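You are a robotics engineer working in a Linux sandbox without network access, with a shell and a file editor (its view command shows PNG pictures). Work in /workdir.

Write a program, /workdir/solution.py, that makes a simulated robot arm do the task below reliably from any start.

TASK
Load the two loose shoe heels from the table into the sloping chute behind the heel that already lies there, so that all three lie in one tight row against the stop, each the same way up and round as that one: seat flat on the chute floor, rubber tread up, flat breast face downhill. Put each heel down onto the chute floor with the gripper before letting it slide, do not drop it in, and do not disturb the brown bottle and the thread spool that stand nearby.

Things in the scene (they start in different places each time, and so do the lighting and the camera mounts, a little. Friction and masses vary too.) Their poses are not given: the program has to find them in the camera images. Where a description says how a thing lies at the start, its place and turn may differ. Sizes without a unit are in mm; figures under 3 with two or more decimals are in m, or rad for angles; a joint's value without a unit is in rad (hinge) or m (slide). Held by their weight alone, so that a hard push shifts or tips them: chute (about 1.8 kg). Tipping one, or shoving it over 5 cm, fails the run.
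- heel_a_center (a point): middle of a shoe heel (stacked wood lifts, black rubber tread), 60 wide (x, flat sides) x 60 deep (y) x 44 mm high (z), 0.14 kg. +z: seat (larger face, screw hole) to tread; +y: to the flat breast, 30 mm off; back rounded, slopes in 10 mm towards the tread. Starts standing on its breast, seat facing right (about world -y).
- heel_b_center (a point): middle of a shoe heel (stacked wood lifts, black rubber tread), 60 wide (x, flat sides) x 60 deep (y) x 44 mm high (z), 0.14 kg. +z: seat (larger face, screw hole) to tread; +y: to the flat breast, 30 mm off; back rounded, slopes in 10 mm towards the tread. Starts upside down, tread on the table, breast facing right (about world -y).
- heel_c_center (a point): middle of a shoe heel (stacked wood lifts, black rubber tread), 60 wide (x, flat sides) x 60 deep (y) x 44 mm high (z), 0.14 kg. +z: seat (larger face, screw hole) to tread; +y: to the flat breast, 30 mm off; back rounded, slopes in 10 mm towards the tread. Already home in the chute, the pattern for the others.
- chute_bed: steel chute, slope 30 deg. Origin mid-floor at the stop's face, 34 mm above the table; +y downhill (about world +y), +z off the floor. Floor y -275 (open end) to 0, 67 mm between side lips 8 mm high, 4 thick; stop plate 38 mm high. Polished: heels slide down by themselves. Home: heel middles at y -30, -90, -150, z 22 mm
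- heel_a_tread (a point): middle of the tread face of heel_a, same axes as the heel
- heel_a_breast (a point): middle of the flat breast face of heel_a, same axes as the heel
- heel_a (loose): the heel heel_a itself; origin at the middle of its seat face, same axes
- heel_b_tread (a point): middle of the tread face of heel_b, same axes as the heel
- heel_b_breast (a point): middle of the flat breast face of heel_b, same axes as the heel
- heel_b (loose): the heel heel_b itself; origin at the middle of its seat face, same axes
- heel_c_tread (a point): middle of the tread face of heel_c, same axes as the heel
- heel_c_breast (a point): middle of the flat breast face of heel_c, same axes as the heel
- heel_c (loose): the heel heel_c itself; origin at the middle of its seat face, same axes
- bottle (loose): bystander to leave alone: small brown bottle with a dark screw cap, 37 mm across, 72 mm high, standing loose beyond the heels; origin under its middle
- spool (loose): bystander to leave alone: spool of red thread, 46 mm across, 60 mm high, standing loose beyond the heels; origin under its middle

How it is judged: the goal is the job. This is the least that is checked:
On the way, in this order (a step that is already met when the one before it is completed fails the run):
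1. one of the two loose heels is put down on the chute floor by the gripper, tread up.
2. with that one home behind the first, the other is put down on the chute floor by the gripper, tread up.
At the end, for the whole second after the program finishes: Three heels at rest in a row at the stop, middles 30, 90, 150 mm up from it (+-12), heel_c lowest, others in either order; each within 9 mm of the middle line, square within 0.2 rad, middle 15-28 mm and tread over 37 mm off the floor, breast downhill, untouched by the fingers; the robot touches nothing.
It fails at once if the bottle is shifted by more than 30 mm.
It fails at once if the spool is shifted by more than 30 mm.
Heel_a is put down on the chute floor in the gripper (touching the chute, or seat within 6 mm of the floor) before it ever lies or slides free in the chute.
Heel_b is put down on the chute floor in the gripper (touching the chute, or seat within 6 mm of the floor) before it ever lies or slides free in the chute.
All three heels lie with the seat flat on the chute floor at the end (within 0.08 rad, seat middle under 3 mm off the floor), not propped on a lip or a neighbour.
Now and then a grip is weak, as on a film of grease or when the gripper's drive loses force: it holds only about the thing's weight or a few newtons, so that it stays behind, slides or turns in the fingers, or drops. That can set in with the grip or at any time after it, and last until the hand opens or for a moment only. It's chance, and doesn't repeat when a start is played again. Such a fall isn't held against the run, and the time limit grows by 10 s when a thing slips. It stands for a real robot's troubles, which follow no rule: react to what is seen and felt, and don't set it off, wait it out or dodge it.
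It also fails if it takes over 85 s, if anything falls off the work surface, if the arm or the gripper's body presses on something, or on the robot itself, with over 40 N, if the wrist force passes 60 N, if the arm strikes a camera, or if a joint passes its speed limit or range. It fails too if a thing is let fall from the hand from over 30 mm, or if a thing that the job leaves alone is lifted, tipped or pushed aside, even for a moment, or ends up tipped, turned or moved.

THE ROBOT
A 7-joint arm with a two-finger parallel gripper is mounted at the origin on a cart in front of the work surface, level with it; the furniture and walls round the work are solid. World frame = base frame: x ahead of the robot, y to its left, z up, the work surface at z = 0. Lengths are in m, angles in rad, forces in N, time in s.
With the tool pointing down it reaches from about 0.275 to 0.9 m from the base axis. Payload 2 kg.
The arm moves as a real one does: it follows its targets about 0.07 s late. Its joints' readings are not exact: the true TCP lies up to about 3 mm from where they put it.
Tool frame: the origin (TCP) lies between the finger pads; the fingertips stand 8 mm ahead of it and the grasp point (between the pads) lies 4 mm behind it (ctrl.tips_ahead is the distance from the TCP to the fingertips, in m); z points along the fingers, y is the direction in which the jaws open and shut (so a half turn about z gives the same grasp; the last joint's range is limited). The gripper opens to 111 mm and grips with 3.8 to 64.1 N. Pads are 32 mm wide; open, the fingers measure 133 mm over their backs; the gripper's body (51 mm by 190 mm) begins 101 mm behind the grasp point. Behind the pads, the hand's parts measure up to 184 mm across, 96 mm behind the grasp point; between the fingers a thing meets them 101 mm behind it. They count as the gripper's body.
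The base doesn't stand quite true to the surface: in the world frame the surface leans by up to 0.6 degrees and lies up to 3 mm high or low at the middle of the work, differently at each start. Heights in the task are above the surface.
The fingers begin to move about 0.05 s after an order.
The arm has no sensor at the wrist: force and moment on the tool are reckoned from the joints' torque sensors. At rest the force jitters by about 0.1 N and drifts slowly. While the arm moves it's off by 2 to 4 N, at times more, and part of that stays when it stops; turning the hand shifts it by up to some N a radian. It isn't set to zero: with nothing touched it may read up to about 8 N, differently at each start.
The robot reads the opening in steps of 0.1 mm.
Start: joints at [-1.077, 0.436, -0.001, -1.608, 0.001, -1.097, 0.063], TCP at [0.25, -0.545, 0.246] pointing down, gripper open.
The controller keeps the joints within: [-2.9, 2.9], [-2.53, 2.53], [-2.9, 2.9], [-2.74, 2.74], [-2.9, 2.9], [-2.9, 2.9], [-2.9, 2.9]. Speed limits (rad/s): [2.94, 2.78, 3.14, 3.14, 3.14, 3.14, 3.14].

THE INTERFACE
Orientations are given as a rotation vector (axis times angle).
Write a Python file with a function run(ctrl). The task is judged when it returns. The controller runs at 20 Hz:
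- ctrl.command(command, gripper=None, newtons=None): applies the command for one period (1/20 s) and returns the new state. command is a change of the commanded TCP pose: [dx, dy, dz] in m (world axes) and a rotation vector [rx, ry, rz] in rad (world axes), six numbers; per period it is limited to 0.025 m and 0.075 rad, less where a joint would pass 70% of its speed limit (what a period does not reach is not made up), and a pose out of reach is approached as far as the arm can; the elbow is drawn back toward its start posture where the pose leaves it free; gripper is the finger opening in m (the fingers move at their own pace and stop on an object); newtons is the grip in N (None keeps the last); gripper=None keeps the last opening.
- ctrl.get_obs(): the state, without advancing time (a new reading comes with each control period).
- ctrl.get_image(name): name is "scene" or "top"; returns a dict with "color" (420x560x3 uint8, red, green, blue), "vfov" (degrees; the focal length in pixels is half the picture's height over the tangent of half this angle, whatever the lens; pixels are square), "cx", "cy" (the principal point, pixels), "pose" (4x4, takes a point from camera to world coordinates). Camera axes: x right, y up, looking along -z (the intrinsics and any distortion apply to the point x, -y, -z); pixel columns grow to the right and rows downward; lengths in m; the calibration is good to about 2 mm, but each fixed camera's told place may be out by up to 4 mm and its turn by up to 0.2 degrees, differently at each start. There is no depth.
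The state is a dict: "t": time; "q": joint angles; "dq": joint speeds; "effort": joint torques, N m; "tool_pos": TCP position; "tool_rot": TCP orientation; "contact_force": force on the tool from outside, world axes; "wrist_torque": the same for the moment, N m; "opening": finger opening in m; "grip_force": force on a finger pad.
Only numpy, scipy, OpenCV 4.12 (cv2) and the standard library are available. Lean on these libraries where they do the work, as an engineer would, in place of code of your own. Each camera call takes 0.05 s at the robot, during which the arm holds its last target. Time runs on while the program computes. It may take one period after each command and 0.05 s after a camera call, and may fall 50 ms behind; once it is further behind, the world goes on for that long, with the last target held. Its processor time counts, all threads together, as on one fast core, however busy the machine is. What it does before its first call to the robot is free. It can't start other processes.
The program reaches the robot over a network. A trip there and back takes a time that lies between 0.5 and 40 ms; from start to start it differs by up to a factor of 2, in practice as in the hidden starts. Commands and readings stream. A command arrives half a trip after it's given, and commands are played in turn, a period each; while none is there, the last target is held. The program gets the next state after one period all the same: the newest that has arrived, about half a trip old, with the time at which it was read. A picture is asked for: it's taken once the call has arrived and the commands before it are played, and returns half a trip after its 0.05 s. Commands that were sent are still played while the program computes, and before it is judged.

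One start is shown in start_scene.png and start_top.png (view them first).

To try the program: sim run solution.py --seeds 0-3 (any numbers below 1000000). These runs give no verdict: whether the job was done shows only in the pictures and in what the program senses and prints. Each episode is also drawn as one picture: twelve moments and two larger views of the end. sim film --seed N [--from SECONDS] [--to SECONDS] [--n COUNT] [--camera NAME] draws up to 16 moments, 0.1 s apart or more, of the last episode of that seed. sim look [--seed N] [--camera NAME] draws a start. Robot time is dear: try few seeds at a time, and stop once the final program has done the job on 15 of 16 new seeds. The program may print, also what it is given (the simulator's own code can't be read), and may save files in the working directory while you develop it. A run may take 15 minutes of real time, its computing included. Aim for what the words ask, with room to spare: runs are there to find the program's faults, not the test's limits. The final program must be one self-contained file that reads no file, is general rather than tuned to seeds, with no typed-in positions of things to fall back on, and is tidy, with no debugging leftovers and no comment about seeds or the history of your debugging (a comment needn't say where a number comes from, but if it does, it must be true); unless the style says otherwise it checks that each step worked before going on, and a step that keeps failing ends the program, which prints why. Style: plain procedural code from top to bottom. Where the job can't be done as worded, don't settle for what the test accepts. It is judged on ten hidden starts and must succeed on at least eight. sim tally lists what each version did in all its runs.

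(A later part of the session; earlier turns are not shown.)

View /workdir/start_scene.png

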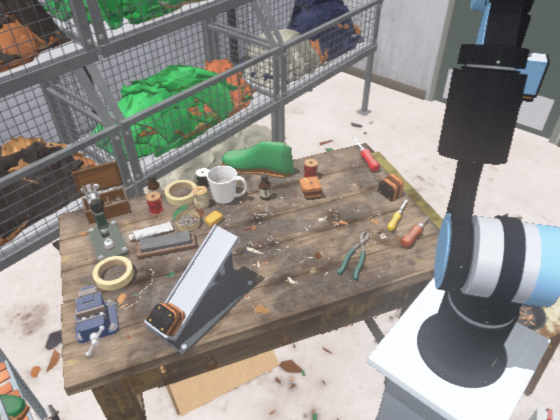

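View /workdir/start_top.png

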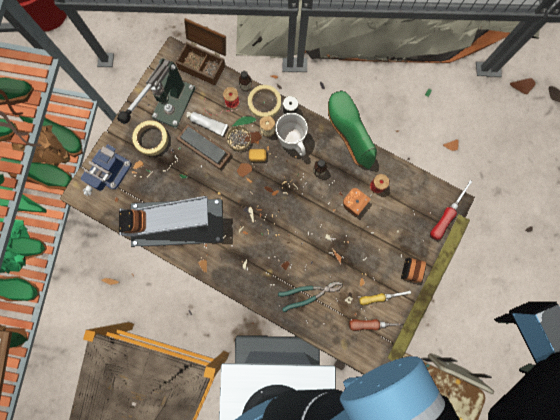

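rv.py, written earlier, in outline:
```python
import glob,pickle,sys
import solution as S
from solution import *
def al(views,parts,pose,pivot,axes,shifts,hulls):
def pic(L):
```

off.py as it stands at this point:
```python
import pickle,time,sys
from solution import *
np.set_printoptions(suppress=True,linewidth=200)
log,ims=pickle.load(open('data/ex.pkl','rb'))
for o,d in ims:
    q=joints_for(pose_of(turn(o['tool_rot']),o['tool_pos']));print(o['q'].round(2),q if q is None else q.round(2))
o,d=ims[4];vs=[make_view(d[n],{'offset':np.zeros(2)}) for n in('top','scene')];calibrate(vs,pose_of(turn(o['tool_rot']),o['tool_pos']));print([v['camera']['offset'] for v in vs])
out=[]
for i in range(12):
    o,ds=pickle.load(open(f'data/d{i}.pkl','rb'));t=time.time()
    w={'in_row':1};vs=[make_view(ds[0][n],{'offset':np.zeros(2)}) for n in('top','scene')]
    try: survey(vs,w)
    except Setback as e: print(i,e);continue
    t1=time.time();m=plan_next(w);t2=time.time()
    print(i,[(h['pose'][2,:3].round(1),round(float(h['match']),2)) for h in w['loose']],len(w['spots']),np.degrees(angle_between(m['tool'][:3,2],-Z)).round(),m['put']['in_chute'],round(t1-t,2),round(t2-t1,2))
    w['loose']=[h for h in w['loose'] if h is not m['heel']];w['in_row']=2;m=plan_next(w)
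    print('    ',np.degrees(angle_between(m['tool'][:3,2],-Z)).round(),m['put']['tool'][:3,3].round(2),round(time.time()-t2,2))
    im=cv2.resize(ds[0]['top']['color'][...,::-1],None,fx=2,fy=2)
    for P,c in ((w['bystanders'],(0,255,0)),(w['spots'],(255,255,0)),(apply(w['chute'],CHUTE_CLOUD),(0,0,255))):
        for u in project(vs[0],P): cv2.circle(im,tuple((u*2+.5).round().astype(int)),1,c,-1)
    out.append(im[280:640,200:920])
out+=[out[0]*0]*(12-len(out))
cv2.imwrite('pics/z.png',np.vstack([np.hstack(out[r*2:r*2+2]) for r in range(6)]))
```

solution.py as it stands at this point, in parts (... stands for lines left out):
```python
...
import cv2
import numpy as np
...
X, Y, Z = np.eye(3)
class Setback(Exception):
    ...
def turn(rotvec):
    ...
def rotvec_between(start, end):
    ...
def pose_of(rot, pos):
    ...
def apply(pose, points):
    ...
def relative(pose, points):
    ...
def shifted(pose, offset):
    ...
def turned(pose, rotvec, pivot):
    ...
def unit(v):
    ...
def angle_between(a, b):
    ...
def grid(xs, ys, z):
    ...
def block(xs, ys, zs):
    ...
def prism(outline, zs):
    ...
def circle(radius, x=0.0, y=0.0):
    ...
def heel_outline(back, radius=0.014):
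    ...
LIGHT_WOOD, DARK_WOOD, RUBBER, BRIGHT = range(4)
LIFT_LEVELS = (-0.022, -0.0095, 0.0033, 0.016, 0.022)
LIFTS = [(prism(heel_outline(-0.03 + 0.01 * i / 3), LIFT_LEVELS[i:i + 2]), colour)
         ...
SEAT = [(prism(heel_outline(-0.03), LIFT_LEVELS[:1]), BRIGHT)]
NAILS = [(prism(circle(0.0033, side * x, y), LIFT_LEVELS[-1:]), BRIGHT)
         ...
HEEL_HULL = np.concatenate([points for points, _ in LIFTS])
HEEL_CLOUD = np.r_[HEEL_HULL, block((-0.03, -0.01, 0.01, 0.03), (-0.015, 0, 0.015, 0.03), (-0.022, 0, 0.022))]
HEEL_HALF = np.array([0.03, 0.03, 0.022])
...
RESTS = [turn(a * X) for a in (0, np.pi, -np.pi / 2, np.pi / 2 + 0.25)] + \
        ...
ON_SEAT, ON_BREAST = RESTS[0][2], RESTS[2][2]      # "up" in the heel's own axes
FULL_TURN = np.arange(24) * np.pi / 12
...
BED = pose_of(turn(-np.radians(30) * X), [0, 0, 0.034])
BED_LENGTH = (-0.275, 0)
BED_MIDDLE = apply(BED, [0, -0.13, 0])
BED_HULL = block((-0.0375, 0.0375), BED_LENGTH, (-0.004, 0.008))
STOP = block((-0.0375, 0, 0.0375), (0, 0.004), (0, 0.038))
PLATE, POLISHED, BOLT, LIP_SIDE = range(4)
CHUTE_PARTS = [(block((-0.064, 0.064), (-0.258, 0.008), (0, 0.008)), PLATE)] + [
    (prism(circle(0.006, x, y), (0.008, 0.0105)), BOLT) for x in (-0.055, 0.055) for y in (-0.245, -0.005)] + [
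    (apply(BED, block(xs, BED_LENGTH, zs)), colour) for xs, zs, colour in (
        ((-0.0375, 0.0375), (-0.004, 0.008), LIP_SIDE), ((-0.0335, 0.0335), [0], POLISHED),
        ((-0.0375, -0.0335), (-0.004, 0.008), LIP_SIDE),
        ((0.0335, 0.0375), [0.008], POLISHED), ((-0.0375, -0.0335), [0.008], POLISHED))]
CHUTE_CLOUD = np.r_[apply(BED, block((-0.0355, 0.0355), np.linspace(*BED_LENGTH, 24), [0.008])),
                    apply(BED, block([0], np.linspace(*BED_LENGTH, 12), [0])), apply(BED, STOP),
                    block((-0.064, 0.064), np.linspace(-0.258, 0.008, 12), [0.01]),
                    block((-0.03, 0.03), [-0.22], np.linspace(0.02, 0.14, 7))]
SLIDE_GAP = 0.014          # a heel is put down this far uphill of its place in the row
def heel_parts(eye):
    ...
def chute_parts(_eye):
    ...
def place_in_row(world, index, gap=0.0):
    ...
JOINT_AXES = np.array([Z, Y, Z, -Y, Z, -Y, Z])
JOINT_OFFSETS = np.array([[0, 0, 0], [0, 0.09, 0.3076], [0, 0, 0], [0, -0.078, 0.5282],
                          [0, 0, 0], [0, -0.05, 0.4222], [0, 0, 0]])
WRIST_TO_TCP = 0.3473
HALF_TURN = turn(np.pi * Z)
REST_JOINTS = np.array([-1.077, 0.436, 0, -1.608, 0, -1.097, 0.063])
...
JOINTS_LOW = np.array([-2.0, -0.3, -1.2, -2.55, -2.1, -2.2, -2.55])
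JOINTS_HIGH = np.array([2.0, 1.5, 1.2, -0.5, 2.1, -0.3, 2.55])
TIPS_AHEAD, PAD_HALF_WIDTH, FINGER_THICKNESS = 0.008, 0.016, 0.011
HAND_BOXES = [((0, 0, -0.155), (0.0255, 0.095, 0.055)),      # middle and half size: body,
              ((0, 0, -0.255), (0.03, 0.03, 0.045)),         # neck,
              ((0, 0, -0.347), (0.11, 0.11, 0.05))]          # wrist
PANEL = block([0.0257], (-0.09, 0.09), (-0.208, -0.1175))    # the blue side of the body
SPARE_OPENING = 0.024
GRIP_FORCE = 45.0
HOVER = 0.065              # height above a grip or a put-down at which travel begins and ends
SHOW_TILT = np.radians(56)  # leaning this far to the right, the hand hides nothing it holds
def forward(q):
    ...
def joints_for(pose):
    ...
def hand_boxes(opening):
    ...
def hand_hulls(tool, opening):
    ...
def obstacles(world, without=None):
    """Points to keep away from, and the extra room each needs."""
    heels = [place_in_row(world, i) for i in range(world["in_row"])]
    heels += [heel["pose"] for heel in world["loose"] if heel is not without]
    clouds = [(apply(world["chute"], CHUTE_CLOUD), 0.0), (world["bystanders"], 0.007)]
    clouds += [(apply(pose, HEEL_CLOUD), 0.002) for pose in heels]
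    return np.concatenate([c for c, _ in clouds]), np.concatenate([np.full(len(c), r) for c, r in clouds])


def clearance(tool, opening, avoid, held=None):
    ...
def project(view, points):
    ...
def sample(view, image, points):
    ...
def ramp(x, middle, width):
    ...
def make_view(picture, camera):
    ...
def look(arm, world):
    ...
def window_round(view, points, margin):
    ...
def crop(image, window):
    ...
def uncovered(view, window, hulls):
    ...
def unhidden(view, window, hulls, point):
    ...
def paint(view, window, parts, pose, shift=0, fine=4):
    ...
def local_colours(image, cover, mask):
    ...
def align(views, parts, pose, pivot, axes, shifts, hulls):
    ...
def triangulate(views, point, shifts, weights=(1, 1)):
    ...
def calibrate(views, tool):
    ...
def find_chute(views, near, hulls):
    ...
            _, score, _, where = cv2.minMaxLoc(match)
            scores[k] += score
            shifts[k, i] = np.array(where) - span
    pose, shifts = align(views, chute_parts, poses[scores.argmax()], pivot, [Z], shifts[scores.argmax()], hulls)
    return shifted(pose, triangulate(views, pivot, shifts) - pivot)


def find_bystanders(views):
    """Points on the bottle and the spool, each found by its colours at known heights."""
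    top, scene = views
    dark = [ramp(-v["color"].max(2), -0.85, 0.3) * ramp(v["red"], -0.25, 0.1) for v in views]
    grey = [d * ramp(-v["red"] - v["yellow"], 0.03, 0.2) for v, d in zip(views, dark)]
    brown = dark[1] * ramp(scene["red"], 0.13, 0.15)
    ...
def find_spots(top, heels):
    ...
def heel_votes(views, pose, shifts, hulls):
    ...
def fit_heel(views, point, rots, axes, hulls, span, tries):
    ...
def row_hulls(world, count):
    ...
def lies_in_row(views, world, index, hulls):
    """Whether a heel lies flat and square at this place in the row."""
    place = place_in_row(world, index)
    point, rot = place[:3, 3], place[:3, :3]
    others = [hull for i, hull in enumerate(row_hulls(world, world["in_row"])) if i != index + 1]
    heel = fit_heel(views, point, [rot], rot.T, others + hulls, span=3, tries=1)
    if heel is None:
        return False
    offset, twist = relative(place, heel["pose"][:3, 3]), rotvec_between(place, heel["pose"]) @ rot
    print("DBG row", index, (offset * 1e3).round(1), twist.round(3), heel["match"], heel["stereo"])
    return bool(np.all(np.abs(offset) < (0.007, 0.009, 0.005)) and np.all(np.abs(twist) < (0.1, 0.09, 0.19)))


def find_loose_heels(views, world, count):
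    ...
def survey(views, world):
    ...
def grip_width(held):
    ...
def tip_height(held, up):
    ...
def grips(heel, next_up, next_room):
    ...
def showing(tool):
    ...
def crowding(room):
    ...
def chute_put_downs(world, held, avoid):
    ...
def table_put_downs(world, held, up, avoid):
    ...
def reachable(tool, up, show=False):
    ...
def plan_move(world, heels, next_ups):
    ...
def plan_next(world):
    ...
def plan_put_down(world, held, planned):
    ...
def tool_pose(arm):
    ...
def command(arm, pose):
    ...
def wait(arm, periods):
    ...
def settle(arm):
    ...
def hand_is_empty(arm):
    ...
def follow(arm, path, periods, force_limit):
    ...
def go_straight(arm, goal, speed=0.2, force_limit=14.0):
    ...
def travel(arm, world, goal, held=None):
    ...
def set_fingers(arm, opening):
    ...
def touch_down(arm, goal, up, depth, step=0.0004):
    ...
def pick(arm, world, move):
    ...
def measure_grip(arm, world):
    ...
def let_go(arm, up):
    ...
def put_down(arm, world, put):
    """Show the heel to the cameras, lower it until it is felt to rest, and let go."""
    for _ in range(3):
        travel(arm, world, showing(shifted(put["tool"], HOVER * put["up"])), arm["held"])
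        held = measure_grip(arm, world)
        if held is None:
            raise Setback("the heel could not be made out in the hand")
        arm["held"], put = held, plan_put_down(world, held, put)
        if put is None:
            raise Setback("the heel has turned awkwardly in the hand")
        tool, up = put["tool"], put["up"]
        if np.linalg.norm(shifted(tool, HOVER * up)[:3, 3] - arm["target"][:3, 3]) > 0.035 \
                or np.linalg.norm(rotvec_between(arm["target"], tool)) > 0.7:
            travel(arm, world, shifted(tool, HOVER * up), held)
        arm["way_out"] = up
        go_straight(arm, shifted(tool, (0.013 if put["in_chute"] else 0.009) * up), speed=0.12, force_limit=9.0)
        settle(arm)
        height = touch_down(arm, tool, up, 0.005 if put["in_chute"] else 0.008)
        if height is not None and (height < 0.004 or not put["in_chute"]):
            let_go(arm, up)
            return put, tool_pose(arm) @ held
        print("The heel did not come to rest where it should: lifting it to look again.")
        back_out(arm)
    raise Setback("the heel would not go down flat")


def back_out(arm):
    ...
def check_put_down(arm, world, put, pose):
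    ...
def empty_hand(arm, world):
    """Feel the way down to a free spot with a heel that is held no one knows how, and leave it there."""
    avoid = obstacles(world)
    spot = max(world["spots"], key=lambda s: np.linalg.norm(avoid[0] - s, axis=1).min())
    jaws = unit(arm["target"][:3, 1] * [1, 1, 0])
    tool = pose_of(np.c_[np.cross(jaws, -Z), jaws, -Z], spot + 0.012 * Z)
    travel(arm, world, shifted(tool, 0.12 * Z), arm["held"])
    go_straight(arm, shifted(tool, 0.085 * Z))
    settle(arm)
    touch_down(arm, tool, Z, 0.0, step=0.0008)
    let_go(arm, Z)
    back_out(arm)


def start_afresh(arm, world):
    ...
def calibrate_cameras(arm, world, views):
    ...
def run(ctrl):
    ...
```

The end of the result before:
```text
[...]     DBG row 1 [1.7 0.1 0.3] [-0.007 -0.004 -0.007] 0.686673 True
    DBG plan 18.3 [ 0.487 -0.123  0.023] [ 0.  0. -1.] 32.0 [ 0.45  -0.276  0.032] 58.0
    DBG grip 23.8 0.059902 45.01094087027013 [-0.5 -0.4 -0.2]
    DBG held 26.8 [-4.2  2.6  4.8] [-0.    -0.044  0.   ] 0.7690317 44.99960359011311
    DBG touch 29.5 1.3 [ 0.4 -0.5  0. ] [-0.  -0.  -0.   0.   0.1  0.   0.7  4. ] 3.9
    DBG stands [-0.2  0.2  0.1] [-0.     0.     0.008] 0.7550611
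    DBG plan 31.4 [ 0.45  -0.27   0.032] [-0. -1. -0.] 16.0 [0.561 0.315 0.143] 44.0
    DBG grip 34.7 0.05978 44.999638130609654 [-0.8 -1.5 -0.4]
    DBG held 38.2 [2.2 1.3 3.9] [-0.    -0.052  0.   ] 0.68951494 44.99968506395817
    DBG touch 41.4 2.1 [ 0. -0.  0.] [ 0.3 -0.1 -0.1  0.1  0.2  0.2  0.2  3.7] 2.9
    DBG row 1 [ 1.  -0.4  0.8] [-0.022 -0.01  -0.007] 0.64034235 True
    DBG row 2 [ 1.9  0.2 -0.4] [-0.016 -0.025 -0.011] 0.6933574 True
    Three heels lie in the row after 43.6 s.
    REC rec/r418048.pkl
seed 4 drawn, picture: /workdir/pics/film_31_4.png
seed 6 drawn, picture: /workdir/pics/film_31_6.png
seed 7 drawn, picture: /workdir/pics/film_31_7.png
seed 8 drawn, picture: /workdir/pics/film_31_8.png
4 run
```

```bash
cd /workdir; cat > g4.py <<'E'
from rv import *
out=[]
for f in sorted(glob.glob('rec/*.pkl')):
    for k,n,vs,arm,w in replay(f,('touchlook',)):
        T=tool_pose(arm);E=T@arm['held'];last.clear()
        h=fit_heel(vs,E[:3,3],[E[:3,:3]],[T[:3,1]],hand_hulls(T,.06)[:4],3,1)
        if h: print(f,(relative(place_in_row(w,w['in_row'],SLIDE_GAP),h['pose'][:3,3])*1e3).round(1),h['stereo'],round(h['match'],2))
        if last: out.append(pic(last[0]))
cv2.imwrite('pics/z.png',np.vstack(out[:6]))
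E
python3 g4.py
```

View /workdir/pics/z.png

```text
rec/r395952.pkl [ 0.6 -1.8  1.7] True 0.61
    [0.68 0.58] [0.36 0.5 ] [ 0.2 -0.3  0.1 -1.1]
rec/r395952.pkl [-0.1 -1.3  1.5] True 0.63
    [0.71 0.56] [0.51 0.5 ] [ 0.1 -0.1  0.2 -0.7]
rec/r418048.pkl [ 1.4 -0.2  0.5] True 0.61
    [0.66 0.58] [0.37 0.51] [ 0.  -0.7  0.2 -0.3]
rec/r418048.pkl [0.7 0.3 1.4] True 0.65
    [0.72 0.61] [0.48 0.53] [ 0.  -0.4  0.1 -0. ]
rec/r418525.pkl [0.6 0.3 0.6] True 0.59
    [0.65 0.54] [0.4 0.4] [-0.4 -0.5 -0.  -0.2]
rec/r418525.pkl [0.4 0.  1.5] True 0.63
    [0.7  0.55] [0.46 0.44] [-0.2 -0.3  0.1 -0.2]
rec/r439600.pkl [1.4 0.1 1.4] True 0.67
    [0.69 0.65] [0.38 0.42] [-0.  -0.6 -0.2 -0.4]
rec/r439600.pkl [ 1.  -0.2  0.3] True 0.67
    [0.71 0.64] [0.41 0.45] [ 0.2 -0.4  0.  -0.3]
```

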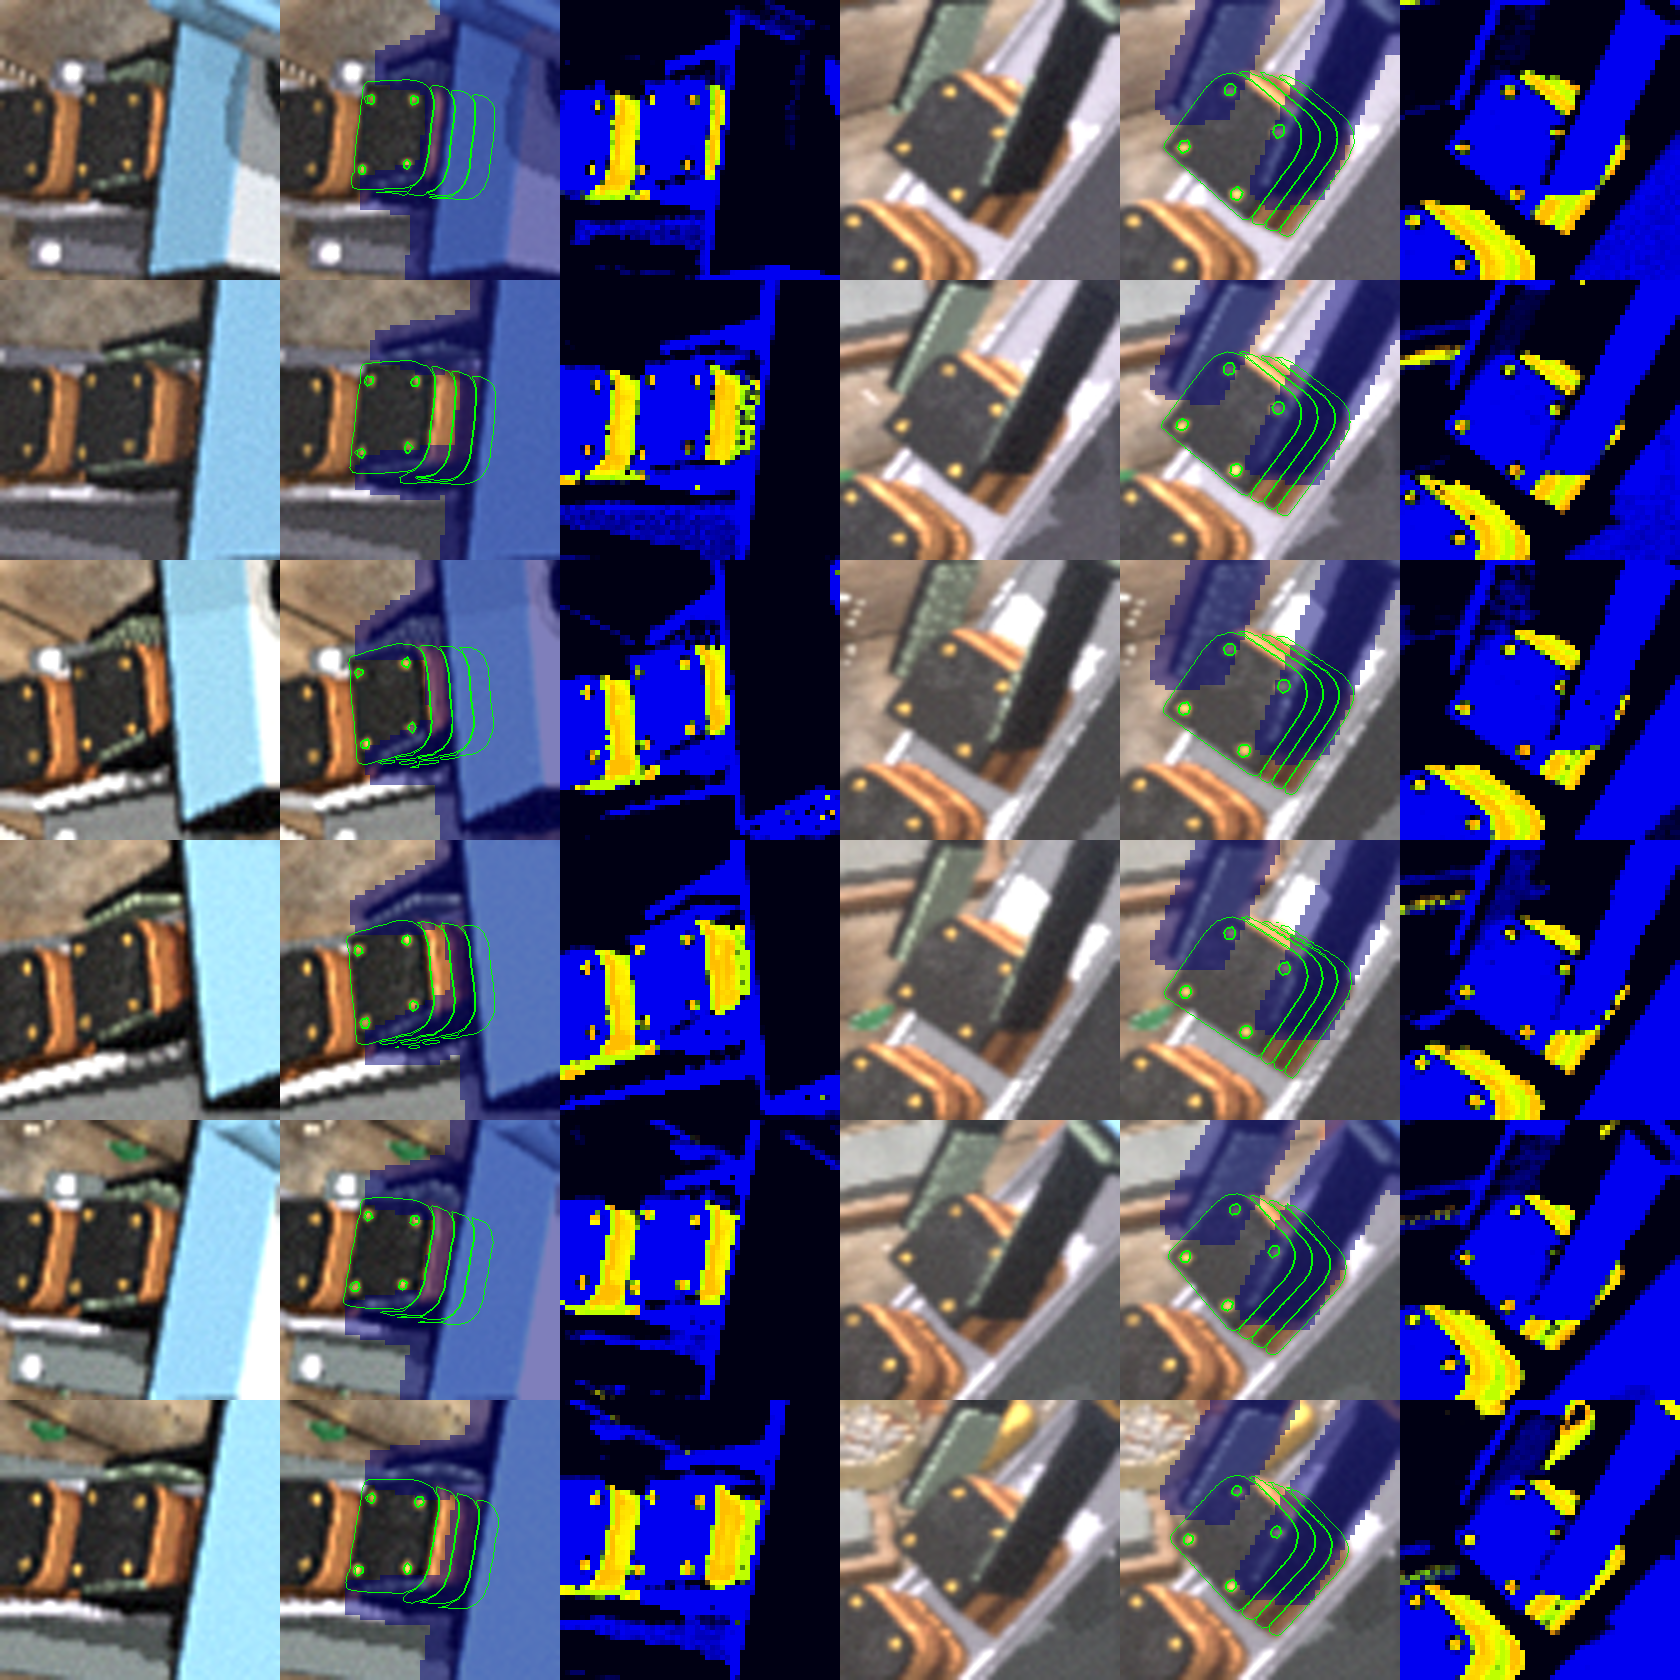

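```bash
cd /workdir; python3 - <<'E'
s=open('solution.py').read()
s=s.replace('''    for _ in range(3):
        travel(arm, world, showing''','''    for aside in (0, -0.0025, 0.0025):      # if it meets a lip, try a little to either side
        travel(arm, world, showing''')
s=s.replace('''        tool, up = put["tool"], put["up"]
''','''        tool, up = shifted(put["tool"], aside * world["chute"][:3, 0]), put["up"]
''')
s=s.replace("(0.1, 0.09, 0.19)","(0.13, 0.09, 0.19)")
s=s.replace('''    jaws = unit(arm["target"][:3, 1] * [1, 1, 0])
''','''    jaws = np.copysign(1, arm["target"][0, 1]) * X
''')
open('solution.py','w').write(s)
E
cat > pl.py <<'E'
import pickle,glob,time,collections
from solution import *
w0=pickle.load(open(glob.glob('rec/*.pkl')[0],'rb'))[2][3]
rng=np.random.default_rng(0)
def lying(rest,p,yaw):
    R=turn(yaw*Z)@RESTS[rest];return {'pose':pose_of(R,[*p,-(HEEL_HULL@R[2]).min()]),'up':Z,'in_chute':False}
for mode in ('start','any'):
  C=collections.Counter();tm=0
  for it in range(150):
    w=dict(w0);w['in_row']=1
    w['chute']=pose_of(turn(rng.uniform(-.3,.3)*Z),[rng.uniform(.5,.63),rng.uniform(.24,.45),0])
    B=[(rng.uniform(.62,.72),rng.uniform(-.17,-.07)),(rng.uniform(.6,.68),rng.uniform(-.36,-.24))]
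    w['bystanders']=np.r_[prism(circle(.0185,*B[0]),np.linspace(.01,.072,5)),prism(circle(.023,*B[1]),np.linspace(.01,.06,5))]
    while 1:
        P=rng.uniform([.42,-.42],[.58,-.02],(2,2)) if mode=='start' else rng.uniform([.38,-.42],[.68,.3],(2,2))
        if np.linalg.norm(P[0]-P[1])>.095 and min(np.linalg.norm(p-b) for p in P for b in B)>.085 and min(np.linalg.norm(apply(w['chute'],CHUTE_CLOUD)[:,:2]-p,axis=1).min() for p in P)>.07: break
    w['loose']=[lying(2,P[0],rng.uniform(-.8,.8)),lying(1,P[1],rng.uniform(-.8,.8))]
    if mode=='any': w['loose']=[lying(rng.integers(6),P[0],rng.uniform(-3.2,3.2))];w['in_row']=2
    d=[(h['pose'][:2,3].round(2),h['pose'][2,:3].round(1),h['pose'][:2,0].round(1)) for h in w['loose']]
    n=0
    try:
        while w['loose'] and n<7:
            t=time.time();m=plan_next(w);tm=max(tm,time.time()-t);n+=1
            w['loose']=[h for h in w['loose'] if h is not m['heel']]
            put=plan_put_down(w,m['held'],m['put'])
            if put['in_chute']: w['in_row']+=1
            else: w['loose'].append({'pose':put['tool']@m['held'],'up':Z,'in_chute':False})
    except Setback: n=-1
    C[n]+=1
    if n in(-1,7) or (mode=='start' and n>3): print(n,d)
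  print(mode,C,tm)
E
OMP_NUM_THREADS=1 python3 pl.py
```

```text
4 [(array([ 0.53, -0.16]), array([ 0., -1.,  0.]), array([ 0.8, -0.6])), (array([ 0.53, -0.26]), array([ 0.,  0., -1.]), array([0.9, 0.3]))]
4 [(array([ 0.45, -0.04]), array([ 0., -1.,  0.]), array([1. , 0.2])), (array([ 0.48, -0.38]), array([ 0.,  0., -1.]), array([0.8, 0.6]))]
4 [(array([ 0.55, -0.25]), array([ 0., -1.,  0.]), array([0.8, 0.6])), (array([ 0.54, -0.14]), array([ 0.,  0., -1.]), array([ 0.8, -0.6]))]
4 [(array([ 0.43, -0.08]), array([ 0., -1.,  0.]), array([ 1. , -0.1])), (array([ 0.43, -0.28]), array([ 0.,  0., -1.]), array([0.7, 0.7]))]
4 [(array([ 0.47, -0.25]), array([ 0., -1.,  0.]), array([0.7, 0.7])), (array([ 0.55, -0.17]), array([ 0.,  0., -1.]), array([ 1. , -0.2]))]
4 [(array([ 0.48, -0.25]), array([ 0., -1.,  0.]), array([0.9, 0.4])), (array([ 0.5 , -0.03]), array([ 0.,  0., -1.]), array([ 1. , -0.3]))]
5 [(array([ 0.45, -0.07]), array([ 0., -1.,  0.]), array([0.7, 0.7])), (array([ 0.55, -0.15]), array([ 0.,  0., -1.]), array([0.8, 0.6]))]
4 [(array([ 0.51, -0.29]), array([ 0., -1.,  0.]), array([ 0.9, -0.5])), (array([ 0.45, -0.15]), array([ 0.,  0., -1.]), array([1. , 0.1]))]
4 [(array([ 0.43, -0.13]), array([ 0., -1.,  0.]), array([0.8, 0.6])), (array([ 0.43, -0.26]), array([ 0.,  0., -1.]), array([ 1., -0.]))]
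4 [(array([ 0.52, -0.22]), array([ 0., -1.,  0.]), array([ 1. , -0.3])), (array([ 0.45, -0.15]), array([ 0.,  0., -1.]), array([0.9, 0.3]))]
4 [(array([ 0.44, -0.26]), array([ 0., -1.,  0.]), array([0.8, 0.5])), (array([ 0.42, -0.12]), array([ 0.,  0., -1.]), array([ 0.8, -0.5]))]
5 [(array([ 0.5 , -0.12]), array([ 0., -1.,  0.]), array([0.8, 0.5])), (array([ 0.57, -0.23]), array([ 0.,  0., -1.]), array([0.9, 0.3]))]
5 [(array([ 0.49, -0.25]), array([ 0., -1.,  0.]), array([0.8, 0.6])), (array([ 0.51, -0.37]), array([ 0.,  0., -1.]), array([1. , 0.3]))]
5 [(array([ 0.45, -0.26]), array([ 0., -1.,  0.]), array([1. , 0.1])), (array([ 0.54, -0.24]), array([ 0.,  0., -1.]), array([ 0.8, -0.6]))]
4 [(array([ 0.43, -0.14]), array([ 0., -1.,  0.]), array([1. , 0.3])), (array([ 0.47, -0.35]), array([ 0.,  0., -1.]), array([ 1. , -0.2]))]
4 [(array([ 0.53, -0.37]), array([ 0., -1.,  0.]), array([0.8, 0.6])), (array([ 0.47, -0.13]), array([ 0.,  0., -1.]), array([ 1. , -0.3]))]
5 [(array([ 0.49, -0.26]), array([ 0., -1.,  0.]), array([1. , 0.2])), (array([ 0.46, -0.12]), array([ 0.,  0., -1.]), array([0.9, 0.4]))]
4 [(array([ 0.45, -0.19]), array([ 0., -1.,  0.]), array([0.7, 0.7])), (array([ 0.57, -0.13]), array([ 0.,  0., -1.]), array([1. , 0.1]))]
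5 [(array([ 0.46, -0.14]), array([ 0., -1.,  0.]), array([0.7, 0.7])), (array([ 0.53, -0.34]), array([ 0.,  0., -1.]), array([1. , 0.3]))]
5 [(array([ 0.51, -0.05]), array([ 0., -1.,  0.]), array([0.8, 0.6])), (array([ 0.48, -0.35]), array([ 0.,  0., -1.]), array([0.8, 0.6]))]
4 [(array([ 0.54, -0.36]), array([ 0., -1.,  0.]), array([1. , 0.1])), (array([ 0.46, -0.13]), array([ 0.,  0., -1.]), array([0.8, 0.6]))]
4 [(array([ 0.56, -0.35]), array([ 0., -1.,  0.]), array([ 0.8, -0.6])), (array([ 0.44, -0.37]), array([ 0.,  0., -1.]), array([1. , 0.1]))]
6 [(array([ 0.43, -0.19]), array([ 0., -1.,  0.]), array([1. , 0.1])), (array([ 0.54, -0.1 ]), array([ 0.,  0., -1.]), array([ 0.8, -0.6]))]
5 [(array([ 0.46, -0.42]), array([ 0., -1.,  0.]), array([1. , 0.2])), (array([ 0.54, -0.15]), array([ 0.,  0., -1.]), array([1. , 0.3]))]
4 [(array([ 0.46, -0.3 ]), array([ 0., -1.,  0.]), array([ 1. , -0.1])), (array([ 0.49, -0.04]), array([ 0.,  0., -1.]), array([0.8, 0.7]))]
6 [(array([ 0.56, -0.16]), array([ 0., -1.,  0.]), array([ 1. , -0.1])), (array([ 0.46, -0.12]), array([ 0.,  0., -1.]), array([0.7, 0.7]))]
4 [(array([ 0.49, -0.13]), array([ 0., -1.,  0.]), array([ 1. , -0.1])), (array([ 0.51, -0.03]), array([ 0.,  0., -1.]), array([0.7, 0.7]))]
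4 [(array([ 0.43, -0.03]), array([ 0., -1.,  0.]), array([0.8, 0.5])), (array([ 0.55, -0.37]), array([ 0.,  0., -1.]), array([ 0.9, -0.4]))]
4 [(array([ 0.47, -0.13]), array([ 0., -1.,  0.]), array([ 0.9, -0.5])), (array([ 0.56, -0.29]), array([ 0.,  0., -1.]), array([0.7, 0.7]))]
4 [(array([ 0.57, -0.32]), array([ 0., -1.,  0.]), array([0.8, 0.6])), (array([ 0.46, -0.27]), array([ 0.,  0., -1.]), array([ 1. , -0.2]))]
4 [(array([ 0.58, -0.08]), array([ 0., -1.,  0.]), array([1. , 0.3])), (array([ 0.52, -0.34]), array([ 0.,  0., -1.]), array([0.9, 0.4]))]
4 [(array([ 0.58, -0.41]), array([ 0., -1.,  0.]), array([ 1. , -0.2])), (array([ 0.48, -0.29]), array([ 0.,  0., -1.]), array([0.8, 0.6]))]
4 [(array([ 0.45, -0.37]), array([ 0., -1.,  0.]), array([ 1. , -0.2])), (array([ 0.44, -0.06]), array([ 0.,  0., -1.]), array([0.9, 0.5]))]
4 [(array([ 0.46, -0.34]), array([ 0., -1.,  0.]), array([ 0.9, -0.5])), (array([ 0.52, -0.22]), array([ 0.,  0., -1.]), array([0.8, 0.6]))]
5 [(array([ 0.46, -0.41]), array([ 0., -1.,  0.]), array([0.8, 0.6])), (array([ 0.53, -0.26]), array([ 0.,  0., -1.]), array([0.8, 0.5]))]
4 [(array([ 0.55, -0.22]), array([ 0., -1.,  0.]), array([ 0.9, -0.3])), (array([ 0.43, -0.24]), array([ 0.,  0., -1.]), array([1., 0.]))]
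4 [(array([ 0.43, -0.03]), array([ 0., -1.,  0.]), array([1. , 0.1])), (array([ 0.5 , -0.12]), array([ 0.,  0., -1.]), array([0.9, 0.5]))]
4 [(array([ 0.44, -0.3 ]), array([ 0., -1.,  0.]), array([ 0.8, -0.6])), (array([ 0.55, -0.31]), array([ 0.,  0., -1.]), array([1. , 0.3]))]
4 [(array([ 0.42, -0.09]), array([ 0., -1.,  0.]), array([1. , 0.2])), (array([ 0.5 , -0.25]), array([ 0.,  0., -1.]), array([0.8, 0.5]))]
4 [(array([ 0.48, -0.37]), array([ 0., -1.,  0.]), array([1. , 0.1])), (array([ 0.44, -0.21]), array([ 0.,  0., -1.]), array([1., 0.]))]
4 [(array([ 0.54, -0.41]), array([ 0., -1.,  0.]), array([ 1. , -0.2])), (array([ 0.46, -0.07]), array([ 0.,  0., -1.]), array([0.8, 0.6]))]
4 [(array([ 0.54, -0.31]), array([ 0., -1.,  0.]), array([1. , 0.2])), (array([ 0.45, -0.08]), array([ 0.,  0., -1.]), array([ 0.8, -0.5]))]
4 [(array([ 0.43, -0.18]), array([ 0., -1.,  0.]), array([0.9, 0.5])), (array([ 0.44, -0.4 ]), array([ 0.,  0., -1.]), array([ 1. , -0.2]))]
5 [(array([ 0.48, -0.37]), array([ 0., -1.,  0.]), array([1. , 0.3])), (array([ 0.55, -0.28]), array([ 0.,  0., -1.]), array([0.7, 0.7]))]
5 [(array([ 0.43, -0.37]), array([ 0., -1.,  0.]), array([0.7, 0.7])), (array([ 0.55, -0.15]), array([ 0.,  0., -1.]), array([0.9, 0.4]))]
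4 [(array([ 0.48, -0.18]), array([ 0., -1.,  0.]), array([1. , 0.1])), (array([ 0.42, -0.35]), array([ 0.,  0., -1.]), array([1. , 0.2]))]
4 [(array([ 0.51, -0.33]), array([ 0., -1.,  0.]), array([ 0.9, -0.4])), (array([ 0.53, -0.09]), array([ 0.,  0., -1.]), array([0.8, 0.5]))]
4 [(array([ 0.48, -0.04]), array([ 0., -1.,  0.]), array([ 1. , -0.3])), (array([ 0.45, -0.38]), array([ 0.,  0., -1.]), array([1. , 0.2]))]
5 [(array([ 0.51, -0.39]), array([ 0., -1.,  0.]), array([0.7, 0.7])), (array([ 0.48, -0.19]), array([ 0.,  0., -1.]), array([0.9, 0.4]))]
4 [(array([ 0.51, -0.25]), array([ 0., -1.,  0.]), array([0.7, 0.7])), (array([ 0.48, -0.4 ]), array([ 0.,  0., -1.]), array([ 0.8, -0.6]))]
4 [(array([ 0.54, -0.32]), array([ 0., -1.,  0.]), array([0.9, 0.3])), (array([ 0.5 , -0.11]), array([ 0.,  0., -1.]), array([0.9, 0.5]))]
5 [(array([ 0.42, -0.17]), array([ 0., -1.,  0.]), array([1. , 0.1])), (array([ 0.52, -0.38]), array([ 0.,  0., -1.]), array([0.9, 0.4]))]
4 [(array([ 0.45, -0.26]), array([ 0., -1.,  0.]), array([ 0.8, -0.5])), (array([ 0.53, -0.41]), array([ 0.,  0., -1.]), array([0.9, 0.5]))]
4 [(array([ 0.5 , -0.41]), array([ 0., -1.,  0.]), array([0.7, 0.7])), (array([ 0.54, -0.1 ]), array([ 0.,  0., -1.]), array([ 0.7, -0.7]))]
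5 [(array([ 0.44, -0.23]), array([ 0., -1.,  0.]), array([0.8, 0.5])), (array([ 0.54, -0.05]), array([ 0.,  0., -1.]), array([0.7, 0.7]))]
5 [(array([ 0.49, -0.11]), array([ 0., -1.,  0.]), array([0.9, 0.3])), (array([ 0.58, -0.39]), array([ 0.,  0., -1.]), array([0.8, 0.6]))]
4 [(array([ 0.47, -0.05]), array([ 0., -1.,  0.]), array([ 0.7, -0.7])), (array([ 0.47, -0.29]), array([ 0.,  0., -1.]), array([0.9, 0.3]))]
4 [(array([ 0.52, -0.04]), array([ 0., -1.,  0.]), array([ 0.9, -0.3])), (array([ 0.48, -0.25]), array([ 0.,  0., -1.]), array([0.9, 0.5]))]
4 [(array([ 0.43, -0.16]), array([ 0., -1.,  0.]), array([ 0.7, -0.7])), (array([ 0.42, -0.4 ]), array([ 0.,  0., -1.]), array([1. , 0.1]))]
4 [(array([ 0.48, -0.38]), array([ 0., -1.,  0.]), array([0.7, 0.7])), (array([ 0.45, -0.03]), array([ 0.,  0., -1.]), array([ 0.7, -0.7]))]
4 [(array([ 0.45, -0.06]), array([ 0., -1.,  0.]), array([0.7, 0.7])), (array([ 0.44, -0.3 ]), array([ 0.,  0., -1.]), array([ 0.7, -0.7]))]
4 [(array([ 0.52, -0.29]), array([ 0., -1.,  0.]), array([ 0.7, -0.7])), (array([ 0.46, -0.06]), array([ 0.,  0., -1.]), array([0.7, 0.7]))]
4 [(array([ 0.43, -0.03]), array([ 0., -1.,  0.]), array([0.9, 0.5])), (array([ 0.51, -0.29]), array([ 0.,  0., -1.]), array([ 1., -0.]))]
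4 [(array([ 0.56, -0.21]), array([ 0., -1.,  0.]), array([ 1. , -0.1])), (array([ 0.49, -0.12]), array([ 0.,  0., -1.]), array([1. , 0.2]))]
5 [(array([ 0.5 , -0.37]), array([ 0., -1.,  0.]), array([0.9, 0.5])), (array([ 0.43, -0.28]), array([ 0.,  0., -1.]), array([ 1., -0.]))]
4 [(array([ 0.44, -0.33]), array([ 0., -1.,  0.]), array([ 1. , -0.1])), (array([ 0.57, -0.11]), array([ 0.,  0., -1.]), array([0.7, 0.7]))]
4 [(array([ 0.47, -0.4 ]), array([ 0., -1.,  0.]), array([ 0.7, -0.7])), (array([ 0.57, -0.19]), array([ 0.,  0., -1.]), array([0.9, 0.4]))]
4 [(array([ 0.43, -0.22]), array([ 0., -1.,  0.]), array([ 0.8, -0.5])), (array([ 0.57, -0.21]), array([ 0.,  0., -1.]), array([0.9, 0.4]))]
4 [(array([ 0.43, -0.03]), array([ 0., -1.,  0.]), array([0.9, 0.5])), (array([ 0.45, -0.29]), array([ 0.,  0., -1.]), array([ 0.8, -0.6]))]
4 [(array([ 0.44, -0.31]), array([ 0., -1.,  0.]), array([ 1. , -0.2])), (array([ 0.55, -0.29]), array([ 0.,  0., -1.]), array([0.8, 0.6]))]
4 [(array([ 0.48, -0.03]), array([ 0., -1.,  0.]), array([1. , 0.1])), (array([ 0.52, -0.31]), array([ 0.,  0., -1.]), array([0.9, 0.5]))]
4 [(array([ 0.46, -0.29]), array([ 0., -1.,  0.]), array([ 0.9, -0.3])), (array([ 0.43, -0.12]), array([ 0.,  0., -1.]), array([1. , 0.3]))]
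4 [(array([ 0.57, -0.18]), array([ 0., -1.,  0.]), array([ 0.7, -0.7])), (array([ 0.56, -0.38]), array([ 0.,  0., -1.]), array([0.9, 0.5]))]
4 [(array([ 0.44, -0.35]), array([ 0., -1.,  0.]), array([ 0.9, -0.4])), (array([ 0.46, -0.08]), array([ 0.,  0., -1.]), array([0.9, 0.5]))]
4 [(array([ 0.49, -0.41]), array([ 0., -1.,  0.]), array([ 0.8, -0.6])), (array([ 0.45, -0.13]), array([ 0.,  0., -1.]), array([0.7, 0.7]))]
4 [(array([ 0.56, -0.13]), array([ 0., -1.,  0.]), array([ 0.8, -0.7])), (array([ 0.54, -0.26]), array([ 0.,  0., -1.]), array([1. , 0.3]))]
4 [(array([ 0.5 , -0.37]), array([ 0., -1.,  0.]), array([ 0.8, -0.7])), (array([ 0.54, -0.04]), array([ 0.,  0., -1.]), array([0.9, 0.4]))]
5 [(array([ 0.5 , -0.28]), array([ 0., -1.,  0.]), array([0.8, 0.6])), (array([ 0.45, -0.13]), array([ 0.,  0., -1.]), array([0.9, 0.5]))]
4 [(array([ 0.44, -0.28]), array([ 0., -1.,  0.]), array([1. , 0.2])), (array([ 0.45, -0.12]), array([ 0.,  0., -1.]), array([1., 0.]))]
4 [(array([ 0.47, -0.19]), array([ 0., -1.,  0.]), array([0.9, 0.5])), (array([ 0.44, -0.4 ]), array([ 0.,  0., -1.]), array([ 0.8, -0.6]))]
4 [(array([ 0.49, -0.24]), array([ 0., -1.,  0.]), array([0.8, 0.5])), (array([ 0.46, -0.14]), array([ 0.,  0., -1.]), array([ 1. , -0.1]))]
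4 [(array([ 0.47, -0.08]), array([ 0., -1.,  0.]), array([0.9, 0.4])), (array([ 0.5 , -0.38]), array([ 0.,  0., -1.]), array([ 1. , -0.1]))]
4 [(array([ 0.58, -0.2 ]), array([ 0., -1.,  0.]), array([0.8, 0.6])), (array([ 0.49, -0.14]), array([ 0.,  0., -1.]), array([ 0.7, -0.7]))]
4 [(array([ 0.48, -0.03]), array([ 0., -1.,  0.]), array([ 0.9, -0.4])), (array([ 0.44, -0.15]), array([ 0.,  0., -1.]), array([0.9, 0.3]))]
4 [(array([ 0.52, -0.15]), array([ 0., -1.,  0.]), array([1. , 0.3])), (array([ 0.43, -0.25]), array([ 0.,  0., -1.]), array([0.8, 0.6]))]
4 [(array([ 0.49, -0.33]), array([ 0., -1.,  0.]), array([0.9, 0.4])), (array([ 0.52, -0.08]), array([ 0.,  0., -1.]), array([ 0.8, -0.6]))]
6 [(array([ 0.52, -0.34]), array([ 0., -1.,  0.]), array([ 0.8, -0.5])), (array([ 0.48, -0.05]), array([ 0.,  0., -1.]), array([0.8, 0.5]))]
4 [(array([ 0.51, -0.28]), array([ 0., -1.,  0.]), array([0.9, 0.3])), (array([ 0.45, -0.09]), array([ 0.,  0., -1.]), array([ 0.9, -0.4]))]
4 [(array([ 0.53, -0.4 ]), array([ 0., -1.,  0.]), array([1. , 0.1])), (array([ 0.51, -0.11]), array([ 0.,  0., -1.]), array([0.7, 0.7]))]
4 [(array([ 0.53, -0.18]), array([ 0., -1.,  0.]), array([ 0.9, -0.4])), (array([ 0.47, -0.03]), array([ 0.,  0., -1.]), array([ 1., -0.]))]
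4 [(array([ 0.49, -0.02]), array([ 0., -1.,  0.]), array([ 1. , -0.1])), (array([ 0.53, -0.18]), array([ 0.,  0., -1.]), array([0.9, 0.5]))]
4 [(array([ 0.44, -0.25]), array([ 0., -1.,  0.]), array([ 0.8, -0.5])), (array([ 0.43, -0.03]), array([ 0.,  0., -1.]), array([0.8, 0.6]))]
5 [(array([ 0.55, -0.06]), array([ 0., -1.,  0.]), array([ 1. , -0.2])), (array([ 0.5 , -0.26]), array([ 0.,  0., -1.]), array([0.8, 0.6]))]
4 [(array([ 0.47, -0.25]), array([ 0., -1.,  0.]), array([0.8, 0.6])), (array([ 0.45, -0.07]), array([ 0.,  0., -1.]), array([1. , 0.2]))]
start Counter({4: 73, 3: 56, 5: 18, 6: 3}) 0.448716402053833
7 [(array([ 0.41, -0.  ]), array([ 0. ,  1. , -0.2]), array([-0.9, -0.5]))]
7 [(array([ 0.62, -0.41]), array([ 0. ,  1. , -0.2]), array([0.5, 0.9]))]
any Counter({2: 65, 1: 45, 3: 27, 4: 11, 7: 2}) 0.4156758785247803
```

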